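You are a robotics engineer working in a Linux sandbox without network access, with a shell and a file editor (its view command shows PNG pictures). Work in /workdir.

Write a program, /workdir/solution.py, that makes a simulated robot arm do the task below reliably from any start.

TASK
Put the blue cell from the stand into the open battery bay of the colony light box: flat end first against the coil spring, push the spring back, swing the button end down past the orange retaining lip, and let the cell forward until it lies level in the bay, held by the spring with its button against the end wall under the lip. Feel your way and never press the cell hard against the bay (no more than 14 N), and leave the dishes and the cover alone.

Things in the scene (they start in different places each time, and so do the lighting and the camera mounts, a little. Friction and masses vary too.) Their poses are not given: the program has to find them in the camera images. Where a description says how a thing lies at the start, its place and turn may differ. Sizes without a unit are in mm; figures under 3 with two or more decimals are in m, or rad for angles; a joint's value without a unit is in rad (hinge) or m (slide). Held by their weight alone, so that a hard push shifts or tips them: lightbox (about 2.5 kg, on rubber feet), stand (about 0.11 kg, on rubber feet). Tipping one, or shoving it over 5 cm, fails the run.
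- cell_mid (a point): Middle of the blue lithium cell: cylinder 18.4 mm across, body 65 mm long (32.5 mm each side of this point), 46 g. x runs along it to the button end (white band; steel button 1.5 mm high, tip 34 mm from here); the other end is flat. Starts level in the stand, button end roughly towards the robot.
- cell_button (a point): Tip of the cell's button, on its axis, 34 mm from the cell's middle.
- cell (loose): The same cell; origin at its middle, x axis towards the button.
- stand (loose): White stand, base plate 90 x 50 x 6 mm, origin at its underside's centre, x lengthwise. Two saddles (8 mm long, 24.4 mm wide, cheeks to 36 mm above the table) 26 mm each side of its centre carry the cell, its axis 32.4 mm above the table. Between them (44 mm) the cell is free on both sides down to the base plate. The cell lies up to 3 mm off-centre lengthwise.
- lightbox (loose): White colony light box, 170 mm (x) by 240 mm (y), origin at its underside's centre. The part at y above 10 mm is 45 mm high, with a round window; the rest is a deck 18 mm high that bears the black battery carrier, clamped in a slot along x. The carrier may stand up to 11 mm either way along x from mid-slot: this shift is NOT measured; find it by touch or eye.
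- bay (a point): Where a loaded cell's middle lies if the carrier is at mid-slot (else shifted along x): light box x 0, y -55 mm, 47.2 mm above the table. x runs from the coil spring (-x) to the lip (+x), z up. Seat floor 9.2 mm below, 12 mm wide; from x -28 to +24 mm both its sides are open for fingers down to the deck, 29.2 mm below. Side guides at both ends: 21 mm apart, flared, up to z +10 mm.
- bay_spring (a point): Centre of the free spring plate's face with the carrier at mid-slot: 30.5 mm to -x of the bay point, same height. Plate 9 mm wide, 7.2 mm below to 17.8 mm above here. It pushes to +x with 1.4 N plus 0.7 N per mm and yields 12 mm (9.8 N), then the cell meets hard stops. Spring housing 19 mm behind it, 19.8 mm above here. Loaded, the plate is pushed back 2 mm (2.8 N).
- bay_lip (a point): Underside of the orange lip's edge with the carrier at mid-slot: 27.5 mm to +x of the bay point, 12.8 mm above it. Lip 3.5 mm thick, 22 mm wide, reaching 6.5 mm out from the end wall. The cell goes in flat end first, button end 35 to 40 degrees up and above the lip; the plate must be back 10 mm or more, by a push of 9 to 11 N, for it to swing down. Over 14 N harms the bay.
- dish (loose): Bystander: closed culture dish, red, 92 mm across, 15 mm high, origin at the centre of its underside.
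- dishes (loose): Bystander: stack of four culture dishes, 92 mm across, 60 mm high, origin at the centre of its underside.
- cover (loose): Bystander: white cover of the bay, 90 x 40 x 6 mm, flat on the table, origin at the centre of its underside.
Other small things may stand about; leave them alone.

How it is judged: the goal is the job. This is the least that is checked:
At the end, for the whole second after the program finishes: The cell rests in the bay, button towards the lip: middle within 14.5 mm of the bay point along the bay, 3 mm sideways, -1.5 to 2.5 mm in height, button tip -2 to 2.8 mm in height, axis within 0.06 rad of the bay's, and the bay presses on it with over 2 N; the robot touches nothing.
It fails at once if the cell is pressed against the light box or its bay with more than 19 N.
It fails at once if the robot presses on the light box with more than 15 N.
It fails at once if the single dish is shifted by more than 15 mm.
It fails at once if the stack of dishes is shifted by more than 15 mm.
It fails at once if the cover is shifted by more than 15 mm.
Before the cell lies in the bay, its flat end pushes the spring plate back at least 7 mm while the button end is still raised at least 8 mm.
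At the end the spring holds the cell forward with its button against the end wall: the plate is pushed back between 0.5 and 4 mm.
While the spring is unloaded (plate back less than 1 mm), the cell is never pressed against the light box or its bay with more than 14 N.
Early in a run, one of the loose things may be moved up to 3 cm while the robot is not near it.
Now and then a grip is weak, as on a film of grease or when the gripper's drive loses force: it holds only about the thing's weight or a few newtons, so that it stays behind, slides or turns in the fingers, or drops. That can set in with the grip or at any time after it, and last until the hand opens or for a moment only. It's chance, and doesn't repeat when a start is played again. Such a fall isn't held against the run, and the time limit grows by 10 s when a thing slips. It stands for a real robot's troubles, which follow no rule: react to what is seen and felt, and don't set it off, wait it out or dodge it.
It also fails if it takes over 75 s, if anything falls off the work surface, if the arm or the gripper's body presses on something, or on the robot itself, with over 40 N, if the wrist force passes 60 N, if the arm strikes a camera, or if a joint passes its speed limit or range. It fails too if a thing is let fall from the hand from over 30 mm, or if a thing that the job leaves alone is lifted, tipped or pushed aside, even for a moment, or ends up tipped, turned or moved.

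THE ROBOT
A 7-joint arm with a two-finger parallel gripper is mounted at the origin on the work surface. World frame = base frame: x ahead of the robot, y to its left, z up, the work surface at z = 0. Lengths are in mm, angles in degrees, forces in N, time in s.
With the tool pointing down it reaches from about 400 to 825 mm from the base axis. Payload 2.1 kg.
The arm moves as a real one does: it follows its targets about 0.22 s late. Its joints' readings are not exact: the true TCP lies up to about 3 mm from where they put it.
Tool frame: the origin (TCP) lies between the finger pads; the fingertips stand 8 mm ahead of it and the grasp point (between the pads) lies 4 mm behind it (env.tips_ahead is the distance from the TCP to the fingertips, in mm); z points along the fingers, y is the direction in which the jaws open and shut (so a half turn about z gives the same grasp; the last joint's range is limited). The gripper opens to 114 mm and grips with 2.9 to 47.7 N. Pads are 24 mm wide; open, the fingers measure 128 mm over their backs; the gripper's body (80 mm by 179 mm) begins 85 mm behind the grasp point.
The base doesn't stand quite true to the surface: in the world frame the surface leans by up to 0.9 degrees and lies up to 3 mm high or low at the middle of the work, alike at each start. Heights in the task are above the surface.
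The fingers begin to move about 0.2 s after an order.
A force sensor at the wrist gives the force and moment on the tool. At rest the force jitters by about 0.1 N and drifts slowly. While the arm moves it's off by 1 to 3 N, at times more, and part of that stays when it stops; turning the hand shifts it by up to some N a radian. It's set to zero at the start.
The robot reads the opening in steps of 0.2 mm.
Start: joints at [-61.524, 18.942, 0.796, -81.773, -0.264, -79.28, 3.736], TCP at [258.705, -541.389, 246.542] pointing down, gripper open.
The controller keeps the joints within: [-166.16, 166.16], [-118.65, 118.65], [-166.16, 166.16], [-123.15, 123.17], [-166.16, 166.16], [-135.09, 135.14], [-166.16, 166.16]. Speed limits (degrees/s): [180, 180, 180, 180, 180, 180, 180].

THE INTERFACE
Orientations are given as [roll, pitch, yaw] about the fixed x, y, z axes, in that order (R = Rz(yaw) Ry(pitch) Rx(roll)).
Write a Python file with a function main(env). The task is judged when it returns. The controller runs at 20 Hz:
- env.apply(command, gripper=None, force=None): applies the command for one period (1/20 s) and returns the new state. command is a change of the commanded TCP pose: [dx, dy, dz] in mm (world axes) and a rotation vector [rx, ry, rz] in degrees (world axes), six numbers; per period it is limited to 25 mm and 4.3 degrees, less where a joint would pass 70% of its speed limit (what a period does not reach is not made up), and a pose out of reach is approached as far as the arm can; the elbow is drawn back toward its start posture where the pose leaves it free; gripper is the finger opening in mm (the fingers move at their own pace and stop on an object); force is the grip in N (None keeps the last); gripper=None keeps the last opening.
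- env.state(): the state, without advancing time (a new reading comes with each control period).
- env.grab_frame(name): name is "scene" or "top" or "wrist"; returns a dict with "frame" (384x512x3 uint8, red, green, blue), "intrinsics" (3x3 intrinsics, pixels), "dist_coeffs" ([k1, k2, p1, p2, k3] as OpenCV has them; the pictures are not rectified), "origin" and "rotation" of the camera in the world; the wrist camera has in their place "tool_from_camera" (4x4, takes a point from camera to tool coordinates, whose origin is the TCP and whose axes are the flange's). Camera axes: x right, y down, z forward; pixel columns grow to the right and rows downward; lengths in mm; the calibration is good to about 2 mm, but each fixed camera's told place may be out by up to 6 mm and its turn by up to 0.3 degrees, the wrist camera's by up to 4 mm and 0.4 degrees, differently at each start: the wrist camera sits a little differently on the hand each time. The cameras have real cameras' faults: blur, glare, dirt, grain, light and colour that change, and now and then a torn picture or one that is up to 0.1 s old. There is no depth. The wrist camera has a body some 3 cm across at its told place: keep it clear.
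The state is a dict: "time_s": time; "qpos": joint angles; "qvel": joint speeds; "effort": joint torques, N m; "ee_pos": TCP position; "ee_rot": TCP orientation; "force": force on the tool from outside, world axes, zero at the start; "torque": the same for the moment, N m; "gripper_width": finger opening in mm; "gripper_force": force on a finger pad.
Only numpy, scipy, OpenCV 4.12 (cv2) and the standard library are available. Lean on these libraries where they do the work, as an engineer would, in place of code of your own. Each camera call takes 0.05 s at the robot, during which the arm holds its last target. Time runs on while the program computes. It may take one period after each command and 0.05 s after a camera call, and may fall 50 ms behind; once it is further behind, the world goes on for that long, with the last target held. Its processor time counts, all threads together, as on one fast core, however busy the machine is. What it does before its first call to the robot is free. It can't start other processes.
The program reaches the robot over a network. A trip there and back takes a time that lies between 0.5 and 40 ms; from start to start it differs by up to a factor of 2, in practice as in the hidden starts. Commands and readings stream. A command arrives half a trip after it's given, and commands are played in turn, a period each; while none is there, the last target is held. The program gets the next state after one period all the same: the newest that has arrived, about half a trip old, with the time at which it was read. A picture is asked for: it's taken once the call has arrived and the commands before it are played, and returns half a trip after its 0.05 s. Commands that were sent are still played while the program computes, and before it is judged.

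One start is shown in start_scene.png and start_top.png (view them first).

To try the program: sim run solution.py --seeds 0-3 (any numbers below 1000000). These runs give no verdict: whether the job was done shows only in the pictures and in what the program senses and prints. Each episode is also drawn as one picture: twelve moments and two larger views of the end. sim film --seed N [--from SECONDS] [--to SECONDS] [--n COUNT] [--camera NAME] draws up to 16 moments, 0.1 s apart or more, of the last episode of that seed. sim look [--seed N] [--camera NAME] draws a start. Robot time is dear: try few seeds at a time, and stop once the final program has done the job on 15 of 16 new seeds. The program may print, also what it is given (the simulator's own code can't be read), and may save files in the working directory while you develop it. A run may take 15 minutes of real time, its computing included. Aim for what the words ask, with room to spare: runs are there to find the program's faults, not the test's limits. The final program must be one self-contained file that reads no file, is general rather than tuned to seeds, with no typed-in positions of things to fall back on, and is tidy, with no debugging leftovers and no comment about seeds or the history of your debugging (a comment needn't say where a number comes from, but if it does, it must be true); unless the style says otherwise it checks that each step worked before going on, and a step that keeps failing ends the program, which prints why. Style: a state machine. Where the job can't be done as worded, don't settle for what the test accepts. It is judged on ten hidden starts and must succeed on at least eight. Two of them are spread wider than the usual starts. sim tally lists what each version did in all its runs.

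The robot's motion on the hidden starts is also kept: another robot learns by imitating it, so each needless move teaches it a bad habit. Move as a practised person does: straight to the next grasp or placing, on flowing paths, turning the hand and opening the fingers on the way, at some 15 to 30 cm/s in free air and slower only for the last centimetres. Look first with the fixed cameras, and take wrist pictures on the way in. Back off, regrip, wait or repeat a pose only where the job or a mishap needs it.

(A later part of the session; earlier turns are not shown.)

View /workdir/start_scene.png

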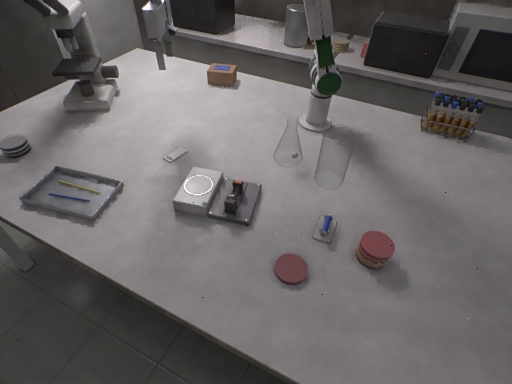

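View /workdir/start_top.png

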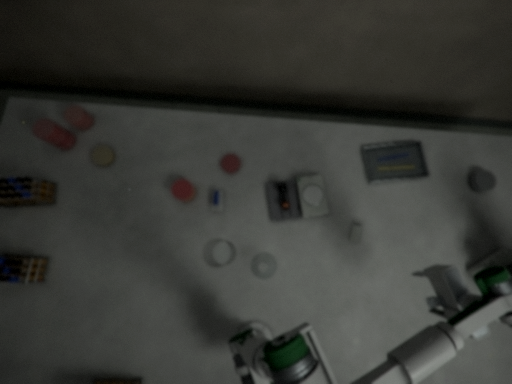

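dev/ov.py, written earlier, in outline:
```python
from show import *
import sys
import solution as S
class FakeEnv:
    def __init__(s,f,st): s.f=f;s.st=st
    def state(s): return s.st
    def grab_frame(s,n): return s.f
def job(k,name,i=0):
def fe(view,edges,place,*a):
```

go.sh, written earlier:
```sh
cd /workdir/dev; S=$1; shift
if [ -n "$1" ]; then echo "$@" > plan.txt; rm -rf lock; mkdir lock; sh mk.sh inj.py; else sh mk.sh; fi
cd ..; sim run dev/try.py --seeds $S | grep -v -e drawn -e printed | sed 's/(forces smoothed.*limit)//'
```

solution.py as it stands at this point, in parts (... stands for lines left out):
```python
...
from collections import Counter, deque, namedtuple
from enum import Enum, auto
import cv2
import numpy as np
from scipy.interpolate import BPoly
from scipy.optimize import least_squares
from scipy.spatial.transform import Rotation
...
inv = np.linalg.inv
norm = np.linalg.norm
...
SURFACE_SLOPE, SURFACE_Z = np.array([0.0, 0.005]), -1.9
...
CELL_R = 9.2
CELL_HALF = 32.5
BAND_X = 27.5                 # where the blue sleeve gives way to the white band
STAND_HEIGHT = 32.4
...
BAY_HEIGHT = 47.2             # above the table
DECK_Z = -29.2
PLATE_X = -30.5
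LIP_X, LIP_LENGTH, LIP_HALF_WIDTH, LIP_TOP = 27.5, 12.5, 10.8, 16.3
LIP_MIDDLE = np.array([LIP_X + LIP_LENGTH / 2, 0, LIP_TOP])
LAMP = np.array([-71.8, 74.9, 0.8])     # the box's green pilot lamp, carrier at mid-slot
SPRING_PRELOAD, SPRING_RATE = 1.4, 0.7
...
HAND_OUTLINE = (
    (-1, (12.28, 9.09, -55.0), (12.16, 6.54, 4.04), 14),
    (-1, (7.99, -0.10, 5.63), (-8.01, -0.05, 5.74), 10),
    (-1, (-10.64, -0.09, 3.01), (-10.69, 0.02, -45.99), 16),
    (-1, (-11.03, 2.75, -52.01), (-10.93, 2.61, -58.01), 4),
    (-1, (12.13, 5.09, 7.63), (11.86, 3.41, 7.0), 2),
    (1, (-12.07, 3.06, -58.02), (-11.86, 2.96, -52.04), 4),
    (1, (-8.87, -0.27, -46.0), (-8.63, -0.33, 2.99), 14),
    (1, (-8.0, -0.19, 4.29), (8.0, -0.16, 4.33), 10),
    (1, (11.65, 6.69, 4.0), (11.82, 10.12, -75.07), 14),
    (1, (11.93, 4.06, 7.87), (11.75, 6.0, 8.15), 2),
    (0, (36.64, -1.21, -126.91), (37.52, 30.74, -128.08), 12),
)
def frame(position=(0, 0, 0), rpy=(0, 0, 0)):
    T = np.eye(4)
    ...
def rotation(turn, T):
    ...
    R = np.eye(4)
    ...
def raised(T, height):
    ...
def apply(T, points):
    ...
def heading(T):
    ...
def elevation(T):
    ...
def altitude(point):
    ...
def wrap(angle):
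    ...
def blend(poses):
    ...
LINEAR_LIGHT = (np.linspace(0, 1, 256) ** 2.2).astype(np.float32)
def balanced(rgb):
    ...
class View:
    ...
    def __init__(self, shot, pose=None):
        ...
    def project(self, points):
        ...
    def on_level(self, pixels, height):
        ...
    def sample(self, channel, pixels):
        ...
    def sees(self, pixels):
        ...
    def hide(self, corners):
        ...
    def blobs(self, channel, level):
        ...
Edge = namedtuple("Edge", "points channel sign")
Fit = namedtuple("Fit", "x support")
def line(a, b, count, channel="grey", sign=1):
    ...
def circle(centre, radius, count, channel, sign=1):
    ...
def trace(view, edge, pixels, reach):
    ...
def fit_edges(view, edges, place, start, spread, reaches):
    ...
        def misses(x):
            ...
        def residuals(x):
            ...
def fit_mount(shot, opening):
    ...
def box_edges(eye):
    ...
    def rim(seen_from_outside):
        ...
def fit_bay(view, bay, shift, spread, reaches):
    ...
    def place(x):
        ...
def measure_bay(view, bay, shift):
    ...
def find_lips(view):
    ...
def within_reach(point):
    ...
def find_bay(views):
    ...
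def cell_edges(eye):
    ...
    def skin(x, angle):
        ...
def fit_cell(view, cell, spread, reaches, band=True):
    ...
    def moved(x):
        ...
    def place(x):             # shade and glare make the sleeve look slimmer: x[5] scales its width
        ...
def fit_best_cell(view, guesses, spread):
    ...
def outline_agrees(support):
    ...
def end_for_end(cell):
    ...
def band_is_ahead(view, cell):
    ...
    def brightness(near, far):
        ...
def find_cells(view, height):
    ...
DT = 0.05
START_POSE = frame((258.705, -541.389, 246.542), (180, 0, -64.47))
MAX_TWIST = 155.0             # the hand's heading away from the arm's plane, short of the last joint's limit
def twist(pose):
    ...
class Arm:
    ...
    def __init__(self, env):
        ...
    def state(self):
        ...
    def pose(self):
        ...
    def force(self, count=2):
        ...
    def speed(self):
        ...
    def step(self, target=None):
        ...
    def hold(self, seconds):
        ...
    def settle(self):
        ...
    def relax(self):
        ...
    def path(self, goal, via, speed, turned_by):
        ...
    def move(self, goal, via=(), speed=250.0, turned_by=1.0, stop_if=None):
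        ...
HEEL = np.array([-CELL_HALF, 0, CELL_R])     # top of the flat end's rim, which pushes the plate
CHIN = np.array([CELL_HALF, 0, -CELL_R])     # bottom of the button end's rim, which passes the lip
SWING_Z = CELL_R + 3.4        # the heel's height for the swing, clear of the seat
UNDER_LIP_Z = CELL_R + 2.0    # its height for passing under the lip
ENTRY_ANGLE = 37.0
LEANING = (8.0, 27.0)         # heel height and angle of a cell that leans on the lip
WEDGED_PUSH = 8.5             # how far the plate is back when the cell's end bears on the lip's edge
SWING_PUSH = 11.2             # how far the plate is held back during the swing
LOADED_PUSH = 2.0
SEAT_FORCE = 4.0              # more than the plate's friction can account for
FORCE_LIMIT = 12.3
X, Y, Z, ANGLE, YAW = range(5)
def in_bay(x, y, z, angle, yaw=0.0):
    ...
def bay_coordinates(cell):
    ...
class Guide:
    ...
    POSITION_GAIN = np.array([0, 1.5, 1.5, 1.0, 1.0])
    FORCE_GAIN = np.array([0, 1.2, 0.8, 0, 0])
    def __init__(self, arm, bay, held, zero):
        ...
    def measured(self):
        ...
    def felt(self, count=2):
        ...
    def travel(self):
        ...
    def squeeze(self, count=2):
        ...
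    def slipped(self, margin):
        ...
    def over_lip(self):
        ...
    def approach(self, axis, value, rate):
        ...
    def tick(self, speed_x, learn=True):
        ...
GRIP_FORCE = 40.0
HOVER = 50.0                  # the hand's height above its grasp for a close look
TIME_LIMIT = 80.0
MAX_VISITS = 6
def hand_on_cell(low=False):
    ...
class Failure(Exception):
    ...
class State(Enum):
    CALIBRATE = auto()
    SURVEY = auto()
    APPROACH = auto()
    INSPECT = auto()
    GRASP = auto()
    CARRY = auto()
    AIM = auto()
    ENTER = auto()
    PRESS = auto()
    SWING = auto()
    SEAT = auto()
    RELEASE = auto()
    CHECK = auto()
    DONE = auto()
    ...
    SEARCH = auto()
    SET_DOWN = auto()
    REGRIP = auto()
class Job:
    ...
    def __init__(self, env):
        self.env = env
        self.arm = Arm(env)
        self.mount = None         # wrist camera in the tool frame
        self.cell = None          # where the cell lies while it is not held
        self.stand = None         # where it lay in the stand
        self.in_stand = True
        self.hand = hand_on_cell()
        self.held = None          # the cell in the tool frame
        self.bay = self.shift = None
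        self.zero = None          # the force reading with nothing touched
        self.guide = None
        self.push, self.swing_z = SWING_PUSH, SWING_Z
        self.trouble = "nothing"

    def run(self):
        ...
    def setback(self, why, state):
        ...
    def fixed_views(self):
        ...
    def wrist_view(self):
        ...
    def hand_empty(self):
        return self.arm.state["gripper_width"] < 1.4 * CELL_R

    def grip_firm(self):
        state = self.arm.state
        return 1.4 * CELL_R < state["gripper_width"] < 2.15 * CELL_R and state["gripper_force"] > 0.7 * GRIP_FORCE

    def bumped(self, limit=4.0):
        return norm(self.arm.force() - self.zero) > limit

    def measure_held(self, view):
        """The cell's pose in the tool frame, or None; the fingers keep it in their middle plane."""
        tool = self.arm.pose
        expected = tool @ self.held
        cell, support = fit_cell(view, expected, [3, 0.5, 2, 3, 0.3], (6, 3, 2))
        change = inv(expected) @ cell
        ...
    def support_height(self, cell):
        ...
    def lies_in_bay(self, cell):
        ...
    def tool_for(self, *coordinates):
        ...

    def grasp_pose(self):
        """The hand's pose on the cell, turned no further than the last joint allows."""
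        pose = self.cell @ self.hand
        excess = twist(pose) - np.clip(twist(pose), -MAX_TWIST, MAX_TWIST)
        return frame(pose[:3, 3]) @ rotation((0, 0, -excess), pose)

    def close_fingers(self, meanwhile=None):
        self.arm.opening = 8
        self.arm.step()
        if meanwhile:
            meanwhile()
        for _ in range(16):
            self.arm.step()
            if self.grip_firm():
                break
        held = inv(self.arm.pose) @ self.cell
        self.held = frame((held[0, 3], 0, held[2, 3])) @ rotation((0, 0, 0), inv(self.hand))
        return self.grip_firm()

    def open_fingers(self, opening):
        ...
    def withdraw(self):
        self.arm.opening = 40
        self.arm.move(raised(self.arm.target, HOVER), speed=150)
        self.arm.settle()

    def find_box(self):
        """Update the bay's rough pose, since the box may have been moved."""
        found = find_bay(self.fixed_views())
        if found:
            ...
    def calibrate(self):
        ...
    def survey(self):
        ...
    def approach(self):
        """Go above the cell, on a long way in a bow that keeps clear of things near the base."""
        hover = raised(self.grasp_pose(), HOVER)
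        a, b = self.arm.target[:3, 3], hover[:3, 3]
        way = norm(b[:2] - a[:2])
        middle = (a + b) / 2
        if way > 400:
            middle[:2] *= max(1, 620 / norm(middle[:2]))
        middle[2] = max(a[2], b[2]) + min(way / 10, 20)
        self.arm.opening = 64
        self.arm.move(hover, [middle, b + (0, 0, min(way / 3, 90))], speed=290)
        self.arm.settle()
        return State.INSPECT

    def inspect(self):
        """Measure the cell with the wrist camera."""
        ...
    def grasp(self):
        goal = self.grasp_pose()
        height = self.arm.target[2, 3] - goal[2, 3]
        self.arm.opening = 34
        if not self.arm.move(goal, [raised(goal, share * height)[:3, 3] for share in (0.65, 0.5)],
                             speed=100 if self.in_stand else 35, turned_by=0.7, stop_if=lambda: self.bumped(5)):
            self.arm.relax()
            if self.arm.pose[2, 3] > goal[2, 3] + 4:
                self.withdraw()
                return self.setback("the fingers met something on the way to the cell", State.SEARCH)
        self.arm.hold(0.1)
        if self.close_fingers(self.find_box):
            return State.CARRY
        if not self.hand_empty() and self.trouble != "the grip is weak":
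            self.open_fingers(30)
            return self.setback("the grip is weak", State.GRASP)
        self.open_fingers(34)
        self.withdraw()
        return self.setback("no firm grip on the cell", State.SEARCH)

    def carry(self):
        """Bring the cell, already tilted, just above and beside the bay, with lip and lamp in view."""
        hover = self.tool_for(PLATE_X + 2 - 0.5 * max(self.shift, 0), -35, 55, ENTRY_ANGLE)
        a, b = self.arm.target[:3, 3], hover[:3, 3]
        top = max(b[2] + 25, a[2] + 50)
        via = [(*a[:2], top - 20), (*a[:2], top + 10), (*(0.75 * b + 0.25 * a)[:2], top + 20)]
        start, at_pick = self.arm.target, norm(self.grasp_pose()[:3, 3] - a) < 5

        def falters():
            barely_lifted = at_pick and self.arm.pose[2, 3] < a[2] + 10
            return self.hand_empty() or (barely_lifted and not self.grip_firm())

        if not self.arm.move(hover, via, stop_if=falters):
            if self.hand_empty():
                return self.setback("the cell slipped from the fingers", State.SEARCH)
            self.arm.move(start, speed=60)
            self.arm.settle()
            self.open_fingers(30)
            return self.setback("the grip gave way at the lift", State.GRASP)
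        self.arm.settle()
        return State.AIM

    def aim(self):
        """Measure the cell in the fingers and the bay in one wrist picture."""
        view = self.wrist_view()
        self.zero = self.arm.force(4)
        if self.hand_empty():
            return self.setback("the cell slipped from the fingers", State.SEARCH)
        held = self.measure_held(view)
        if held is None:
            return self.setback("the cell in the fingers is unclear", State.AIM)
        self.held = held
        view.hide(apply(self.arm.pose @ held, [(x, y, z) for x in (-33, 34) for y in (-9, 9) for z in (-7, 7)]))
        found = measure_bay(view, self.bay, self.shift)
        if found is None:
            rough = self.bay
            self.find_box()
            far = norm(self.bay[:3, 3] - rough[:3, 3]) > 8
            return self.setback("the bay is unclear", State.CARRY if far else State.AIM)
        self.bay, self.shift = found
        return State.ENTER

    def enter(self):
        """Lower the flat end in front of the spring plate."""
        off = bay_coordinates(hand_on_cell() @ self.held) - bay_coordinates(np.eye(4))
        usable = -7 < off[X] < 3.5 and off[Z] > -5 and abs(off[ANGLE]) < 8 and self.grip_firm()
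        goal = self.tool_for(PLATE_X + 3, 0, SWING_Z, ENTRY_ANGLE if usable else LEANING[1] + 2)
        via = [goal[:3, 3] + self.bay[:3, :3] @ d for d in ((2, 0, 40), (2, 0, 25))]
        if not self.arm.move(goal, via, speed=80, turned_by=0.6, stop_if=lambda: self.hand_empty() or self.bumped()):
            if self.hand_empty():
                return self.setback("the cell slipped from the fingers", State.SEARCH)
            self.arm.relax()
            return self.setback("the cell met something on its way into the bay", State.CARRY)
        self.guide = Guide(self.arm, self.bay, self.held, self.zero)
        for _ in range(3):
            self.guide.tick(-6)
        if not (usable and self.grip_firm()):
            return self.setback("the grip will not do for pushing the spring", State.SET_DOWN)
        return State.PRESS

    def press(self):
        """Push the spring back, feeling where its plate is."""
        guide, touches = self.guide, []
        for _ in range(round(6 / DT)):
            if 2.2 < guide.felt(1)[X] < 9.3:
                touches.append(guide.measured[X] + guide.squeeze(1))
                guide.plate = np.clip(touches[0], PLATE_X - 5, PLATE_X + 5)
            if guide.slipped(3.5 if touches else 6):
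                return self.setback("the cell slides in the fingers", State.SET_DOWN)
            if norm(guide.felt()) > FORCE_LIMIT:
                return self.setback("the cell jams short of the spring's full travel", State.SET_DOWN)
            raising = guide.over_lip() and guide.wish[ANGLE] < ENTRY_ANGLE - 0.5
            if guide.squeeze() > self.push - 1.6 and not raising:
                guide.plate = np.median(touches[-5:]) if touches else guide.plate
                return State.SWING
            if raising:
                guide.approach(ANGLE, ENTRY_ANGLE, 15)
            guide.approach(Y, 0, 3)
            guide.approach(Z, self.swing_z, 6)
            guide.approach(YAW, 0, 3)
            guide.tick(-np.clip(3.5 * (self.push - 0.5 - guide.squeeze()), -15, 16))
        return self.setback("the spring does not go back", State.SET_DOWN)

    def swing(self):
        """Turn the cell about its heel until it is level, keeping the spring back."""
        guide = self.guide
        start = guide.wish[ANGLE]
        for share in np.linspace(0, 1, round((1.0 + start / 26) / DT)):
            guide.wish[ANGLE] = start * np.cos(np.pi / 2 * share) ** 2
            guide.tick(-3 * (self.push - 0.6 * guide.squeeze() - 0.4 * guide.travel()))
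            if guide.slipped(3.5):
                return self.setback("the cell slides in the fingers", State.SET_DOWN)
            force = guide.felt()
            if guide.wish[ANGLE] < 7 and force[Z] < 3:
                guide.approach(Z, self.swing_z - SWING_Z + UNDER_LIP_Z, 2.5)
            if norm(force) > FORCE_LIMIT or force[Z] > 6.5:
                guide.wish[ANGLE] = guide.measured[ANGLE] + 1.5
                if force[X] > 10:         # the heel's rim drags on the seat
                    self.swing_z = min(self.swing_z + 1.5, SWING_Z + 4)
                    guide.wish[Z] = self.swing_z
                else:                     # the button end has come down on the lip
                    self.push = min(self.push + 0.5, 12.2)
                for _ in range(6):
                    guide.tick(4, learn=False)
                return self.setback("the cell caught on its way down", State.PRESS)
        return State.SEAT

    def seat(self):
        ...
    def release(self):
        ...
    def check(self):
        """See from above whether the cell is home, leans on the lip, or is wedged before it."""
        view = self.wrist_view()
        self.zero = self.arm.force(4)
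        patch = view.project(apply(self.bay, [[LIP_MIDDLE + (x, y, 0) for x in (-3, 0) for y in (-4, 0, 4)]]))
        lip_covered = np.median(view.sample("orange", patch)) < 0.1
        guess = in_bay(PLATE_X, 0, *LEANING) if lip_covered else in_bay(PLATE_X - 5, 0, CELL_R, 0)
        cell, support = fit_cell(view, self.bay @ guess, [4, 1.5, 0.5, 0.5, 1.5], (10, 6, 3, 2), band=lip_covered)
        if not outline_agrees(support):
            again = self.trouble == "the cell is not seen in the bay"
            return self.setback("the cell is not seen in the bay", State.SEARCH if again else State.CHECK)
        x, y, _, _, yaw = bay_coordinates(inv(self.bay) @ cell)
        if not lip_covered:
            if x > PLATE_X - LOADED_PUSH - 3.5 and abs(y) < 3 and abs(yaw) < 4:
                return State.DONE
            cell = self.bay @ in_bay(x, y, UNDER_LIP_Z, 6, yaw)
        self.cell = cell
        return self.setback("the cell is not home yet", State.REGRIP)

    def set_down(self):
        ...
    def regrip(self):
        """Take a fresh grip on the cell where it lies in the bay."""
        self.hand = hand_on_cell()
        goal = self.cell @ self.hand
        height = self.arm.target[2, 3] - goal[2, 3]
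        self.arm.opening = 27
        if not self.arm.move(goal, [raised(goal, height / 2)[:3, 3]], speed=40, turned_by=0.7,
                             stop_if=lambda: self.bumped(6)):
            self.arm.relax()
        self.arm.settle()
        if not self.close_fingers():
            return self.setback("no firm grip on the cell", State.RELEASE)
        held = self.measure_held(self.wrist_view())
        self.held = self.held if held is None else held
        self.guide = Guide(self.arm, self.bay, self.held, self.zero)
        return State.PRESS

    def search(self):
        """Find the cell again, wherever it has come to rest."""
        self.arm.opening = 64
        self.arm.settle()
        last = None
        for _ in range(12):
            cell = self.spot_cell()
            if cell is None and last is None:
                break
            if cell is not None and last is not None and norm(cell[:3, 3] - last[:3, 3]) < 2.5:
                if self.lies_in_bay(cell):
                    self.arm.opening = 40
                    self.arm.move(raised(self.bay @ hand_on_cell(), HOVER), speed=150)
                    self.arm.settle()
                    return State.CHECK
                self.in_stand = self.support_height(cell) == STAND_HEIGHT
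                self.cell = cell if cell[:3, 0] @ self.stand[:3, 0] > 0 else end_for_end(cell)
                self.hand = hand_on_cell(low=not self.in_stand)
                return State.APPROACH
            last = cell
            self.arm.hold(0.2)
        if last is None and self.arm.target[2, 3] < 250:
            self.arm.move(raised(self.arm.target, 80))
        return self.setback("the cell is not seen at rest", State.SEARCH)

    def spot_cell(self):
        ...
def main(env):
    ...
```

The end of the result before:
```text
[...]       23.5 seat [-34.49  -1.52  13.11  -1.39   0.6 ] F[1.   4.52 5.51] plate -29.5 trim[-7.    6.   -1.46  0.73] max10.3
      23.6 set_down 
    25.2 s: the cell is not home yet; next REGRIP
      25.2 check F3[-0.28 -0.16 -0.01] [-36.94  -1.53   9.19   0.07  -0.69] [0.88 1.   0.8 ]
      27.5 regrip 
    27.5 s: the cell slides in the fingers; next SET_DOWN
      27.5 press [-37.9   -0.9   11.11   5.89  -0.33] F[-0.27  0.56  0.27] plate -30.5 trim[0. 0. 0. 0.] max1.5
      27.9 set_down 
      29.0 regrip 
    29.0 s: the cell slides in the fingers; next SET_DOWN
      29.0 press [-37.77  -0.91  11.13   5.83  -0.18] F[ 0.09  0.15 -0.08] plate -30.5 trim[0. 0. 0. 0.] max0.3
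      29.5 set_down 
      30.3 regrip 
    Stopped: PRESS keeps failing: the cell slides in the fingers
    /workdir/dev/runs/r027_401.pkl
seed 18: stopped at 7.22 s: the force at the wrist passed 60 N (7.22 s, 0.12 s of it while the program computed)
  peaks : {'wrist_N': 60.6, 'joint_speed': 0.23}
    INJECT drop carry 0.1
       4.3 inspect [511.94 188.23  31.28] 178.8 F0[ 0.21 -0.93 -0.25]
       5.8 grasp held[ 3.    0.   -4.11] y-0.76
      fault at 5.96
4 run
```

```bash
cd /workdir; sim film --seed 18 --from 5.7 --to 7.3 --n 12 --camera wrist; sim film --seed 17 --from 10.4 --to 15.5 --n 12 --camera wrist; cd dev; python3 -c "
from ov import *
A=[]
for k,i in ((27,0),(25,0),(26,0)):
    J,f,_=job(k,'regrip',i);log,pics,note=load(k);st=[s for s in note['states'] if s[0]=='regrip'][i]
    J.held=inv(J.arm.pose)@J.cell;J.held[1,3]=0;rec.clear();h=J.measure_held(J.wrist_view());print([(r[3].x,r[3].support) for r in rec]);A.append(picture(f,0,(150,330,140,290),4))
cv2.imwrite('p.png',np.hstack(A))"
```

View /workdir/dev/p.png

```text
picture: /workdir/pics/part_0_18.png
picture: /workdir/pics/part_1_17.png
[(array([-0.08, -0.33, -1.37, -0.25, -0.08,  0.98]), array([1. , 1. , 0.2, 1. ])), (array([ 1.12, -0.05,  1.54, 13.29,  0.04,  0.96]), array([0.67, 0.75, 0.1 , 0.  ])), (array([ 3.54,  0.45,  5.35, -4.27, -0.1 ,  0.94]), array([0.8 , 0.8 , 0.1 , 0.25])), (array([  1.43,   0.07,   0.1 , -13.85,  -0.17,   0.96]), array([0.73, 0.73, 0.1 , 0.  ])), (array([ 0.37,  0.13, -3.88, 34.42,  0.02,  0.95]), array([1. , 0.6, 1. , 1. ])), (array([ 1.71,  0.2 , -2.97, 12.86, -0.01,  0.95]), array([1. , 0.6, 1. , 1. ])), (array([ 2.54,  0.25, -1.83, -8.81, -0.05,  0.95]), array([1. , 0.6, 1. , 1. ])), (array([-2.27, -0.09,  2.56, 17.87,  0.09,  0.96]), array([1.  , 0.67, 0.1 , 0.  ])), (array([-2.56, -0.07,  1.69, -2.75, -0.04,  0.96]), array([1.  , 0.67, 0.1 , 0.  ])), (array([ 0.92, -0.2 ,  4.67, -1.57, -0.01,  0.97]), array([0.  , 0.33, 0.  , 0.  ]))]
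[-0.08 -0.33 -1.37 -0.25 -0.08  0.98] [1.  1.  0.2 1. ]
[(array([ 2.3 ,  0.21, -1.78,  0.6 , -0.05,  0.92]), array([1. , 0.6, 0.4, 1. ]))]
[ 2.3   0.21 -1.78  0.6  -0.05  0.92] [1.  0.6 0.4 1. ]
[(array([ 1.56, -0.2 , -2.17,  4.15, -0.02,  0.93]), array([1.  , 0.67, 0.6 , 1.  ]))]
[ 1.56 -0.2  -2.17  4.15 -0.02  0.93] [1.   0.67 0.6  1.  ]
```

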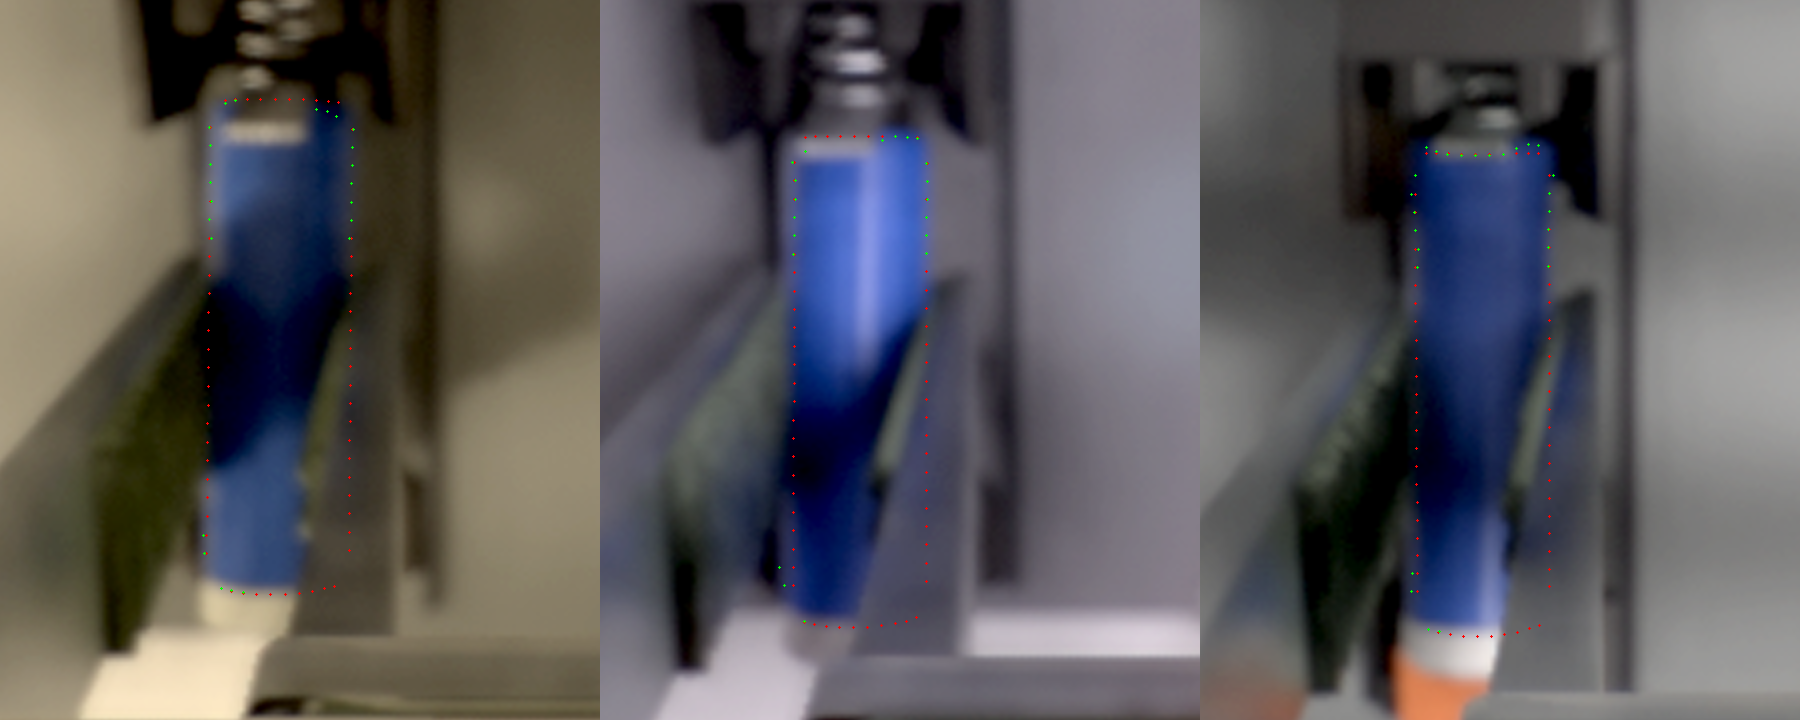

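View /workdir/pics/part_0_18.png

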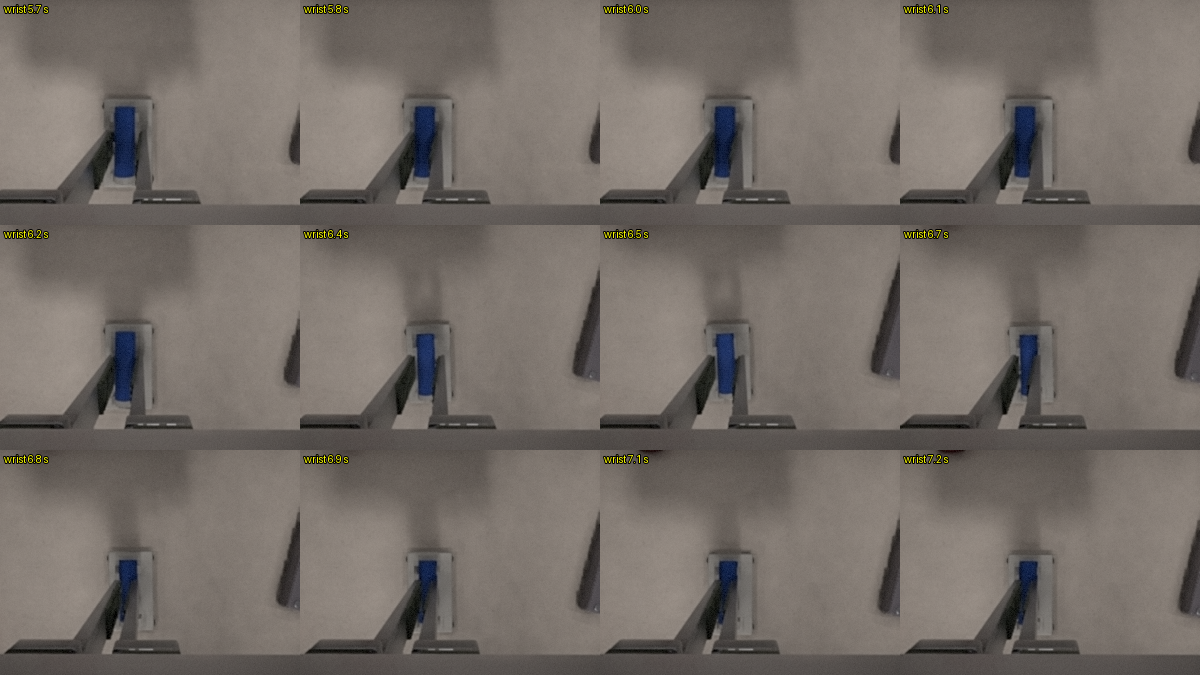

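```bash
cd /workdir/dev; python3 - <<'E'
s=open('part2.py').read()
s=s.replace('''            if self.hand_empty():
                return self.setback("the cell slipped from the fingers", State.SEARCH)
            self.arm.move(start, speed=60)
            self.arm.settle()
            self.open_fingers(30)
''','''            self.arm.settle()
            self.feel_down(start, 30, 3)
            if self.hand_empty():
                return self.setback("the cell slipped from the fingers", State.SEARCH)
            self.open_fingers(30)
''')
s=s.replace('''    def close_fingers(self''','''    def feel_down(self, goal, speed, limit, via=()):
        """Move to a goal, but stop at a touch of some newtons or if the fingers are shut on nothing."""
        def halt():
            return self.hand_empty() or norm(self.arm.force() - self.zero) > limit

        arrived = not halt() and self.arm.move(goal, via, speed, turned_by=0.65, stop_if=halt)
        if not arrived:
            self.arm.relax()
        return arrived

    def close_fingers(self''')
s=s.replace('''    def bumped(self, limit=4.0):
        return norm(self.arm.force() - self.zero) > limit

''','')
s=s.replace('''        if not self.arm.move(goal, [raised(goal, share * height)[:3, 3] for share in (0.65, 0.5)],
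                             speed=100 if self.in_stand else 35, turned_by=0.7, stop_if=lambda: self.bumped(5)):
            self.arm.relax()
            if self.arm.pose[2, 3] > goal[2, 3] + 4:
                self.withdraw()
                return self.setback("the fingers met something on the way to the cell", State.SEARCH)
''','''        via = [raised(goal, share * height)[:3, 3] for share in (0.65, 0.5)]
        if not self.feel_down(goal, 90 if self.in_stand else 30, 5, via) and self.arm.pose[2, 3] > goal[2, 3] + 4:
            return self.setback("the fingers met something on the way to the cell", State.SEARCH)
''')
s=s.replace('''        self.open_fingers(34)
        self.withdraw()
        return self.setback("no firm grip on the cell", State.SEARCH)''','''        return self.setback("no firm grip on the cell", State.SEARCH)''')
s=s.replace('''        if not self.arm.move(goal, via, speed=80, turned_by=0.6, stop_if=lambda: self.hand_empty() or self.bumped()):
            if self.hand_empty():
                return self.setback("the cell slipped from the fingers", State.SEARCH)
            self.arm.relax()
''','''        if not self.feel_down(goal, 70, 4, via):
            if self.hand_empty():
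                return self.setback("the cell slipped from the fingers", State.SEARCH)
''')
s=s.replace('''        guide, touches = self.guide, []
''','''        guide, touches = self.guide, []
        wedged = max(guide.travel(), 0)       # a wedged cell starts with the lip bearing the spring
''').replace("guide.slipped(3.5 if touches else 6)","guide.slipped(wedged + (3.5 if touches else 6))").replace("touches[-5:]","touches[-3:]")
s=s.replace('''                guide.wish[ANGLE] = guide.measured[ANGLE] + 1.5
''','''                if guide.measured[ANGLE] < 7 and force[X] < 10:       # already down on the seat
                    guide.wish[ANGLE] = guide.measured[ANGLE]
                    break
                guide.wish[ANGLE] = guide.measured[ANGLE] + 1.5
''')
s=s.replace("in_bay(x, y, UNDER_LIP_Z, 6, yaw)","in_bay(x, y, UNDER_LIP_Z, 4, yaw)")
s=s.replace('''        self.arm.relax()
        if now[ANGLE] < 4:
''','''        self.arm.relax()
        if self.hand_empty():
            return self.setback("the cell slipped from the fingers", State.SEARCH)
        if now[ANGLE] < 4:
''')
s=s.replace('''        if not self.arm.move(goal, [raised(goal, height / 2)[:3, 3]], speed=40, turned_by=0.7,
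                             stop_if=lambda: self.bumped(6)):
            self.arm.relax()
''','''        self.feel_down(goal, 30, 5, [raised(goal, height / 2)[:3, 3]])
''')
s=s.replace('''        held = self.measure_held(self.wrist_view())
        self.held = self.held if held is None else held
        self.guide''','''        self.guide''')
s=s.replace('''        self.arm.opening = 64
        self.arm.settle()
        last = None
''','''        self.open_fingers(30)
        if altitude(self.arm.target[:3, 3]) < 80:
            self.withdraw()
        self.arm.opening = 64
        self.arm.settle()
        last = None
''')
open('part2.py','w').write(s)
E
sh go.sh 16-19 grease:press:0 grease:swing:1.5 drop:carry:0.1 drop:carry:0.7;  sh go.sh 20-23 drop:carry:1.0 drop:carry:1.4 drop:enter:0.9 grease:swing:1.9
```

```text
seed 16: ran (20.29 s, 0.22 s of it while the program computed)
  peaks : {'wrist_N': 16.88, 'joint_speed': 0.4}
    INJECT drop carry 0.1
       4.1 inspect [462.12 136.64  31.22] 153.4 F0[0.63 0.12 0.24]
       5.7 grasp held[ 1.27  0.   -3.45] y0.10
      fault at 5.76
    7.2 s: the grip gave way at the lift; next GRASP
       7.9 grasp held[ 1.93  0.   -3.49] y0.49
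      10.4 aim held[ 2.37 -0.   -2.96] -0.1 bay[ 547.77 -217.67   43.58][ -0.01   0.63 174.5 ] s3.4 F1[ 0.45  0.3  -1.04]
      13.6 press [-42.75   0.14  12.13  37.49  -0.1 ] F[ 8.18 -1.29  0.09] plate -33.1 trim[-1.41  0.31 -0.49  0.01] max8.6
      16.0 swing [-43.18  -0.    12.05   0.78  -0.13] F[10.44 -1.76  3.73] plate -33.1 trim[-5.65  5.07 -1.5   0.28] max11.6
      17.4 seat [-35.94  -0.14  11.85  -0.41   0.07] F[ 4.6  -0.7   4.36] plate -33.1 trim[-5.65  5.07 -1.5   0.28] max11.5
      19.0 check F3[0.73 0.36 0.1 ] [-32.48  -0.19   9.2    0.01   0.26] [1. 1. 1.]
    The cell is loaded.
    /workdir/dev/runs/r028_62.pkl
seed 17: ran (22.47 s, 0.05 s of it while the program computed)
  peaks : {'wrist_N': 11.34, 'joint_speed': 0.37}
    INJECT grease press 0.0
       4.6 inspect [570.   156.89  31.42] -166.4 F0[-0.39 -0.48 -0.04]
       6.1 grasp held[ 2.62  0.   -3.94] y-0.06
       8.6 aim held[ 2.73 -0.   -3.76] -0.0 bay[ 655.5  -182.19   44.01][ -0.08   0.48 175.12] s-5.5 F1[-0.61 -0.21 -0.31]
      fault at 10.25
    11.2 s: the cell slides in the fingers; next SET_DOWN
      11.2 press [-39.52   0.07  13.16  37.19   0.03] F[ 3.91 -0.71  1.96] plate -31.7 trim[-0.02  0.4  -0.18 -0.07] max4.5
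      12.8 set_down 
      13.8 regrip 
      15.2 press [-42.98   1.61  11.5   37.42   0.05] F[ 8.18 -0.86 -0.1 ] plate -33.1 trim[-3.36 -1.51 -0.45  0.27] max8.3
      17.6 swing [-43.34   1.23  11.7    0.8   -0.06] F[10.99  0.11  2.89] plate -33.1 trim[-7.    4.87 -1.63  0.73] max11.4
      19.6 seat [-35.37   0.71  11.02  -0.62   0.25] F[2.39 1.79 4.08] plate -33.1 trim[-7.    4.87 -1.63  0.73] max11.6
    21.1 s: the cell is not seen in the bay; next CHECK
      21.1 check F3[-0.24 -0.23  0.04] [-32.75  -0.17   9.21   0.    -0.01] [0.92 1.   0.3 ]
      21.2 check F3[-0.13 -0.28 -0.04] [-32.79  -0.15   9.19   0.02  -0.04] [0.92 1.   0.6 ]
    The cell is loaded.
    /workdir/dev/runs/r030_401.pkl
seed 18: ran (21.52 s, 0.17 s of it while the program computed)
  peaks : {'wrist_N': 11.54, 'joint_speed': 0.4}
    INJECT grease swing 1.5
       4.3 inspect [511.96 188.23  31.3 ] 178.7 F0[ 0.25 -0.9  -0.38]
       5.8 grasp held[ 3.08  0.   -4.14] y-0.79
       8.0 aim held[ 3.61 -0.   -4.54] 0.0 bay[539.29 -64.04  46.3 ][ -0.08  -0.03 163.48] s10.2 F1[-0.14 -0.59 -0.14]
      11.1 press [-41.62   0.28  12.11  37.52   0.03] F[ 8.25  0.6  -0.06] plate -31.7 trim[-0.23  0.08 -0.44  0.06] max8.4
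      fault at 12.66
    12.7 s: the cell slides in the fingers; next SET_DOWN
      12.7 swing [-47.14   0.12  13.55  13.95   0.03] F[5.79 0.18 0.29] plate -31.7 trim[ 0.28  3.31 -1.19  0.06] max11.4
      13.2 set_down 
      14.3 regrip 
      15.1 press [-42.56  -0.12  11.21  14.65   0.06] F[8.12 1.06 4.51] plate -32.9 trim[ 0.33  1.62 -0.21 -0.01] max9.4
      16.6 swing [-43.85  -0.15  12.14   0.95   0.2 ] F[10.58 -0.29  3.15] plate -32.9 trim[ 0.43  6.27 -1.2  -0.29] max11.1
      18.7 seat [-34.23  -0.01   9.16  -0.37  -0.05] F[ 4.01 -0.19  4.83] plate -32.9 trim[ 0.43  6.27 -1.2  -0.29] max11.1
      20.2 check F3[ 0.49 -0.83 -0.08] [-31.47   0.22   9.17   0.05  -0.25] [1. 1. 1.]
    The cell is loaded.
    /workdir/dev/runs/r029_157.pkl
seed 19: ran (26.28 s, 1.09 s of it while the program computed)
  peaks : {'wrist_N': 3.34, 'joint_speed': 0.47}
    INJECT drop carry 0.7
       4.8 inspect [546.69 238.46  31.82] 168.7 F0[-0.24  0.2  -0.36]
       6.3 grasp held[ 2.35  0.   -4.  ] y-0.11
      fault at 7.05
    8.4 s: the cell slipped from the fingers; next SEARCH
       9.6 search 
      11.3 inspect [554.39 151.24  17.19] 164.6 F0[-0.11  0.11 -0.18]
      13.8 grasp held[1.49 0.   2.17] y0.29
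    15.8 s: the cell in the fingers is unclear; next AIM
      15.8 aim held[1.49 0.   2.17] -0.0 bay[591.42 -21.12  45.25][ -0.    -0.   162.18] s-7.1 F1[-0.09  0.32 -0.64]
    16.1 s: the cell in the fingers is unclear; next AIM
      16.1 aim held[1.49 0.   2.17] -0.0 bay[591.42 -21.12  45.25][ -0.    -0.   162.18] s-7.1 F1[-0.06  0.35 -0.78]
    16.3 s: the cell in the fingers is unclear; next AIM
      16.3 aim held[1.49 0.   2.17] -0.0 bay[591.42 -21.12  45.25][ -0.    -0.   162.18] s-7.1 F1[-0.06  0.15 -0.79]
      16.6 aim held[-3.6   0.26  9.58] 32.4 bay[592.88 -25.    44.47][  0.09   0.74 162.84] s-2.5 F1[-0.19  0.31 -0.74]
    19.0 s: the cell slipped from the fingers; next SEARCH
      20.7 search 
    20.8 s: the cell is not seen in the bay; next CHECK
      20.8 check F3[-0.18  0.23 -0.52] [-28.4   -2.47   9.05  27.04   2.2 ] [1. 1. 0. 1.]
    20.8 s: the cell is not seen in the bay; next SEARCH
      20.8 check F3[-0.06  0.11 -0.54] [-28.44  -2.49   9.04  27.03   2.04] [1. 1. 0. 1.]
      21.8 search 
    21.8 s: the cell is not seen in the bay; next SEARCH
      21.8 check F3[-0.06  0.1  -0.49] [-28.58  -2.61   8.99  26.99   2.22] [0.96 1.   0.   1.  ]
      22.8 search 
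    22.9 s: the cell is not seen in the bay; next SEARCH
      22.9 check F3[-0.02  0.01 -0.44] [-28.46  -2.46   9.04  27.02   1.92] [1. 1. 0. 1.]
      23.9 search 
    23.9 s: the cell is not seen in the bay; next SEARCH
      23.9 check F3[ 0.02  0.17 -0.38] [-28.64  -2.56   8.97  27.     1.91] [0.88 1.   0.   1.  ]
      24.9 search 
    24.9 s: the cell is not seen in the bay; next SEARCH
      24.9 check F3[ 0.06  0.14 -0.44] [-28.59  -2.57   8.98  27.     2.05] [0.96 1.   0.   1.  ]
    Stopped: SEARCH keeps failing: the cell is not seen in the bay
    /workdir/dev/runs/r031_558.pkl
4 run
seed 20: ran (21.92 s, 0.12 s of it while the program computed)
  peaks : {'wrist_N': 10.89, 'joint_speed': 0.39}
    INJECT grease swing 1.9
       4.9 inspect [498.31 225.33  31.88] -168.8 F0[-0.96 -1.13 -0.34]
       6.4 grasp held[ 2.72  0.   -3.99] y-0.04
       8.7 aim held[ 2.48  0.   -4.06] 0.2 bay[555.12 -52.65  44.3 ][   0.02    0.53 -178.36] s-1.3 F1[-0.64 -0.89 -0.2 ]
      11.8 press [-42.91   0.26  12.22  37.5   -0.04] F[ 8.42 -0.8   0.07] plate -32.7 trim[-0.39  0.35 -0.45  0.  ] max8.6
      fault at 13.77
    13.8 s: the cell slides in the fingers; next SET_DOWN
      13.8 swing [-47.3    0.25  13.76   5.33  -0.2 ] F[6.6  0.41 0.16] plate -32.7 trim[-2.71  3.94 -1.32  0.16] max11.5
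      14.3 set_down 
      15.3 regrip 
      16.2 press [-44.34   0.48  10.85   5.97   0.33] F[ 8.13 -0.8   3.83] plate -34.5 trim[-0.51  1.96 -0.21 -0.06] max9.1
      17.4 swing [-45.67   0.48  11.58   0.85  -0.33] F[ 9.65 -0.15  1.73] plate -34.5 trim[-2.23  5.91 -0.96 -0.14] max10.7
      19.1 seat [-37.5   -0.28  12.18  -0.83   0.3 ] F[0.45 1.   6.4 ] plate -34.5 trim[-2.23  5.91 -0.96 -0.14] max9.8
      20.6 check F3[-1.15 -1.02 -0.42] [-35.    -0.27   9.2    0.01   0.11] [1.  1.  0.7]
    The cell is loaded.
    /workdir/dev/runs/r033_594.pkl
seed 21: ran (30.07 s, 0.22 s of it while the program computed)
  peaks : {'wrist_N': 10.56, 'joint_speed': 0.46}
    INJECT drop carry 1.0
       4.6 inspect [464.36 261.82  32.14] -153.6 F0[-0.08  0.14  0.08]
       6.1 grasp held[ 3.11  0.   -4.05] y-0.48
      fault at 7.16
    8.5 s: the cell slipped from the fingers; next SEARCH
       9.8 search 
      11.5 inspect [456.03  88.11   8.97] 169.7 F0[ 0.06  0.4  -0.05]
      14.1 grasp held[1.47 0.   2.18] y-0.05
      16.0 aim held[1.39 0.   2.24] -0.1 bay[504.67 -36.99  43.8 ][ -0.04   0.29 163.98] s5.2 F1[-0.19  0.37 -0.28]
    17.7 s: the grip will not do for pushing the spring; next SET_DOWN
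      19.0 set_down 
      20.2 regrip 
      21.7 press [-45.29   0.34  12.04  37.47  -0.  ] F[8.2  0.57 0.28] plate -35.4 trim[ 0.1  -0.55 -0.22  0.04] max8.4
      24.1 swing [-46.38  -0.03  13.5    0.63   0.28] F[10.06 -0.21  3.15] plate -35.4 trim[ 0.42  4.33 -1.32 -0.17] max10.8
      25.9 seat [-36.16  -0.29  11.37  -0.5   -0.  ] F[1.26 0.66 4.61] plate -35.4 trim[ 0.42  4.33 -1.32 -0.17] max10.5
    27.5 s: the cell is not seen in the bay; next CHECK
      27.5 check F3[-0.04 -0.22 -0.15] [-33.91  -1.     9.21   0.     0.17] [0.88 0.96 0.3 ]
    27.6 s: the cell is not seen in the bay; next SEARCH
      27.6 check F3[-0.08 -0.16 -0.11] [-33.84  -0.98   9.21   0.01   0.11] [0.88 0.96 0.3 ]
      28.7 search 
      28.7 check F3[-0.08 -0.14 -0.16] [-29.47  -0.8    9.2    0.03  -0.1 ] [0.83 0.88 0.8 ]
    The cell is loaded.
    /workdir/dev/runs/r034_331.pkl
seed 22: ran (21.62 s, 0.1 s of it while the program computed)
  peaks : {'wrist_N': 12.04, 'joint_speed': 0.4}
    INJECT drop enter 0.9
       4.8 inspect [556.47 256.68  31.91] 154.3 F0[0.24 0.02 0.12]
       6.3 grasp held[ 1.89  0.   -3.9 ] y-0.33
       9.0 aim held[ 0.87  0.   -4.07] -0.1 bay[ 542.32 -112.5    43.64][  -0.09    0.61 -173.39] s-0.5 F1[ 0.14 -0.19 -0.27]
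      fault at 9.92
    10.6 s: the grip will not do for pushing the spring; next SET_DOWN
      11.6 set_down 
      12.8 regrip 
      14.5 press [-45.34   2.08  12.19  37.47  -0.41] F[ 8.14  0.66 -0.16] plate -35.5 trim[-4.04 -1.13 -0.35  0.53] max8.3
      16.9 swing [-45.77   1.86  14.28   0.58   0.12] F[10.03  1.84  3.8 ] plate -35.5 trim[-5.98  3.73 -1.39  0.43] max12.5
      18.8 seat [-36.64  -0.82  11.65  -0.38   0.1 ] F[3.87 1.79 4.41] plate -35.5 trim[-5.98  3.73 -1.39  0.43] max10.8
      20.3 check F3[ 0.28 -0.25 -0.1 ] [-35.23  -0.98   9.21   0.01  -0.34] [0.92 1.   0.4 ]
    The cell is loaded.
    /workdir/dev/runs/r032_157.pkl
seed 23: ran (40.43 s, 0.43 s of it while the program computed)
  peaks : {'wrist_N': 15.37, 'joint_speed': 0.44}
    INJECT drop carry 1.4
       5.2 inspect [590.77 253.29  31.78] -167.9 F0[-1.44  1.44  0.08]
       6.7 grasp held[ 2.23  0.   -3.83] y-0.07
      fault at 8.12
    8.9 s: the cell slipped from the fingers; next SEARCH
       8.9 aim held[ 2.23  0.   -3.83] 0.0 bay[625.46 -16.36  45.26][ -0.    -0.   163.34] s3.5 F1[-0.82  1.23 -0.32]
       9.9 search 
      11.3 inspect [593.61  37.7   24.  ] 163.7 F0[-0.86  0.92  0.1 ]
    12.5 s: the fingers met something on the way to the cell; next SEARCH
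      12.5 grasp held[ 2.23  0.   -3.83] y0.53
      14.2 search 
      15.3 inspect [593.34  37.59  23.99] 163.7 F0[-0.64  1.05 -0.24]
    16.5 s: the fingers met something on the way to the cell; next SEARCH
      16.5 grasp held[ 2.23  0.   -3.83] y-0.79
      18.2 search 
      19.4 inspect [593.42  37.62  23.89] 163.7 F0[-0.6   0.75  0.09]
    20.5 s: the fingers met something on the way to the cell; next SEARCH
      20.5 grasp held[ 2.23  0.   -3.83] y1.41
      22.2 search 
      23.3 inspect [593.41  37.64  23.85] 163.7 F0[-0.48  0.87 -0.01]
      26.1 grasp held[0.22 0.   2.68] y1.50
      28.0 aim held[0.44 0.   2.04] 0.0 bay[628.4  -14.94  45.32][ -0.22   0.41 164.55] s5.4 F1[-0.83  1.19 -0.64]
    29.6 s: the grip will not do for pushing the spring; next SET_DOWN
      31.0 set_down 
      32.1 regrip 
      33.6 press [-42.76   0.33  11.42  37.46   0.04] F[ 8.27  1.04 -0.56] plate -32.9 trim[ 0.36 -0.86 -0.33  0.22] max8.5
      36.0 swing [-42.9   -0.1   11.07   0.78   0.32] F[10.94  0.21  1.7 ] plate -32.9 trim[ 1.57  5.55 -1.59 -0.09] max11.3
      37.5 seat [-34.8   -0.12  10.4   -0.6    0.18] F[ 3.54 -0.15  4.16] plate -32.9 trim[ 1.57  5.55 -1.59 -0.09] max11.2
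      39.1 check F3[-0.65  1.12  0.03] [-33.48  -0.16   9.24  -0.05  -0.15] [1.  1.  0.5]
    The cell is loaded.
    /workdir/dev/runs/r035_322.pkl
4 run
```

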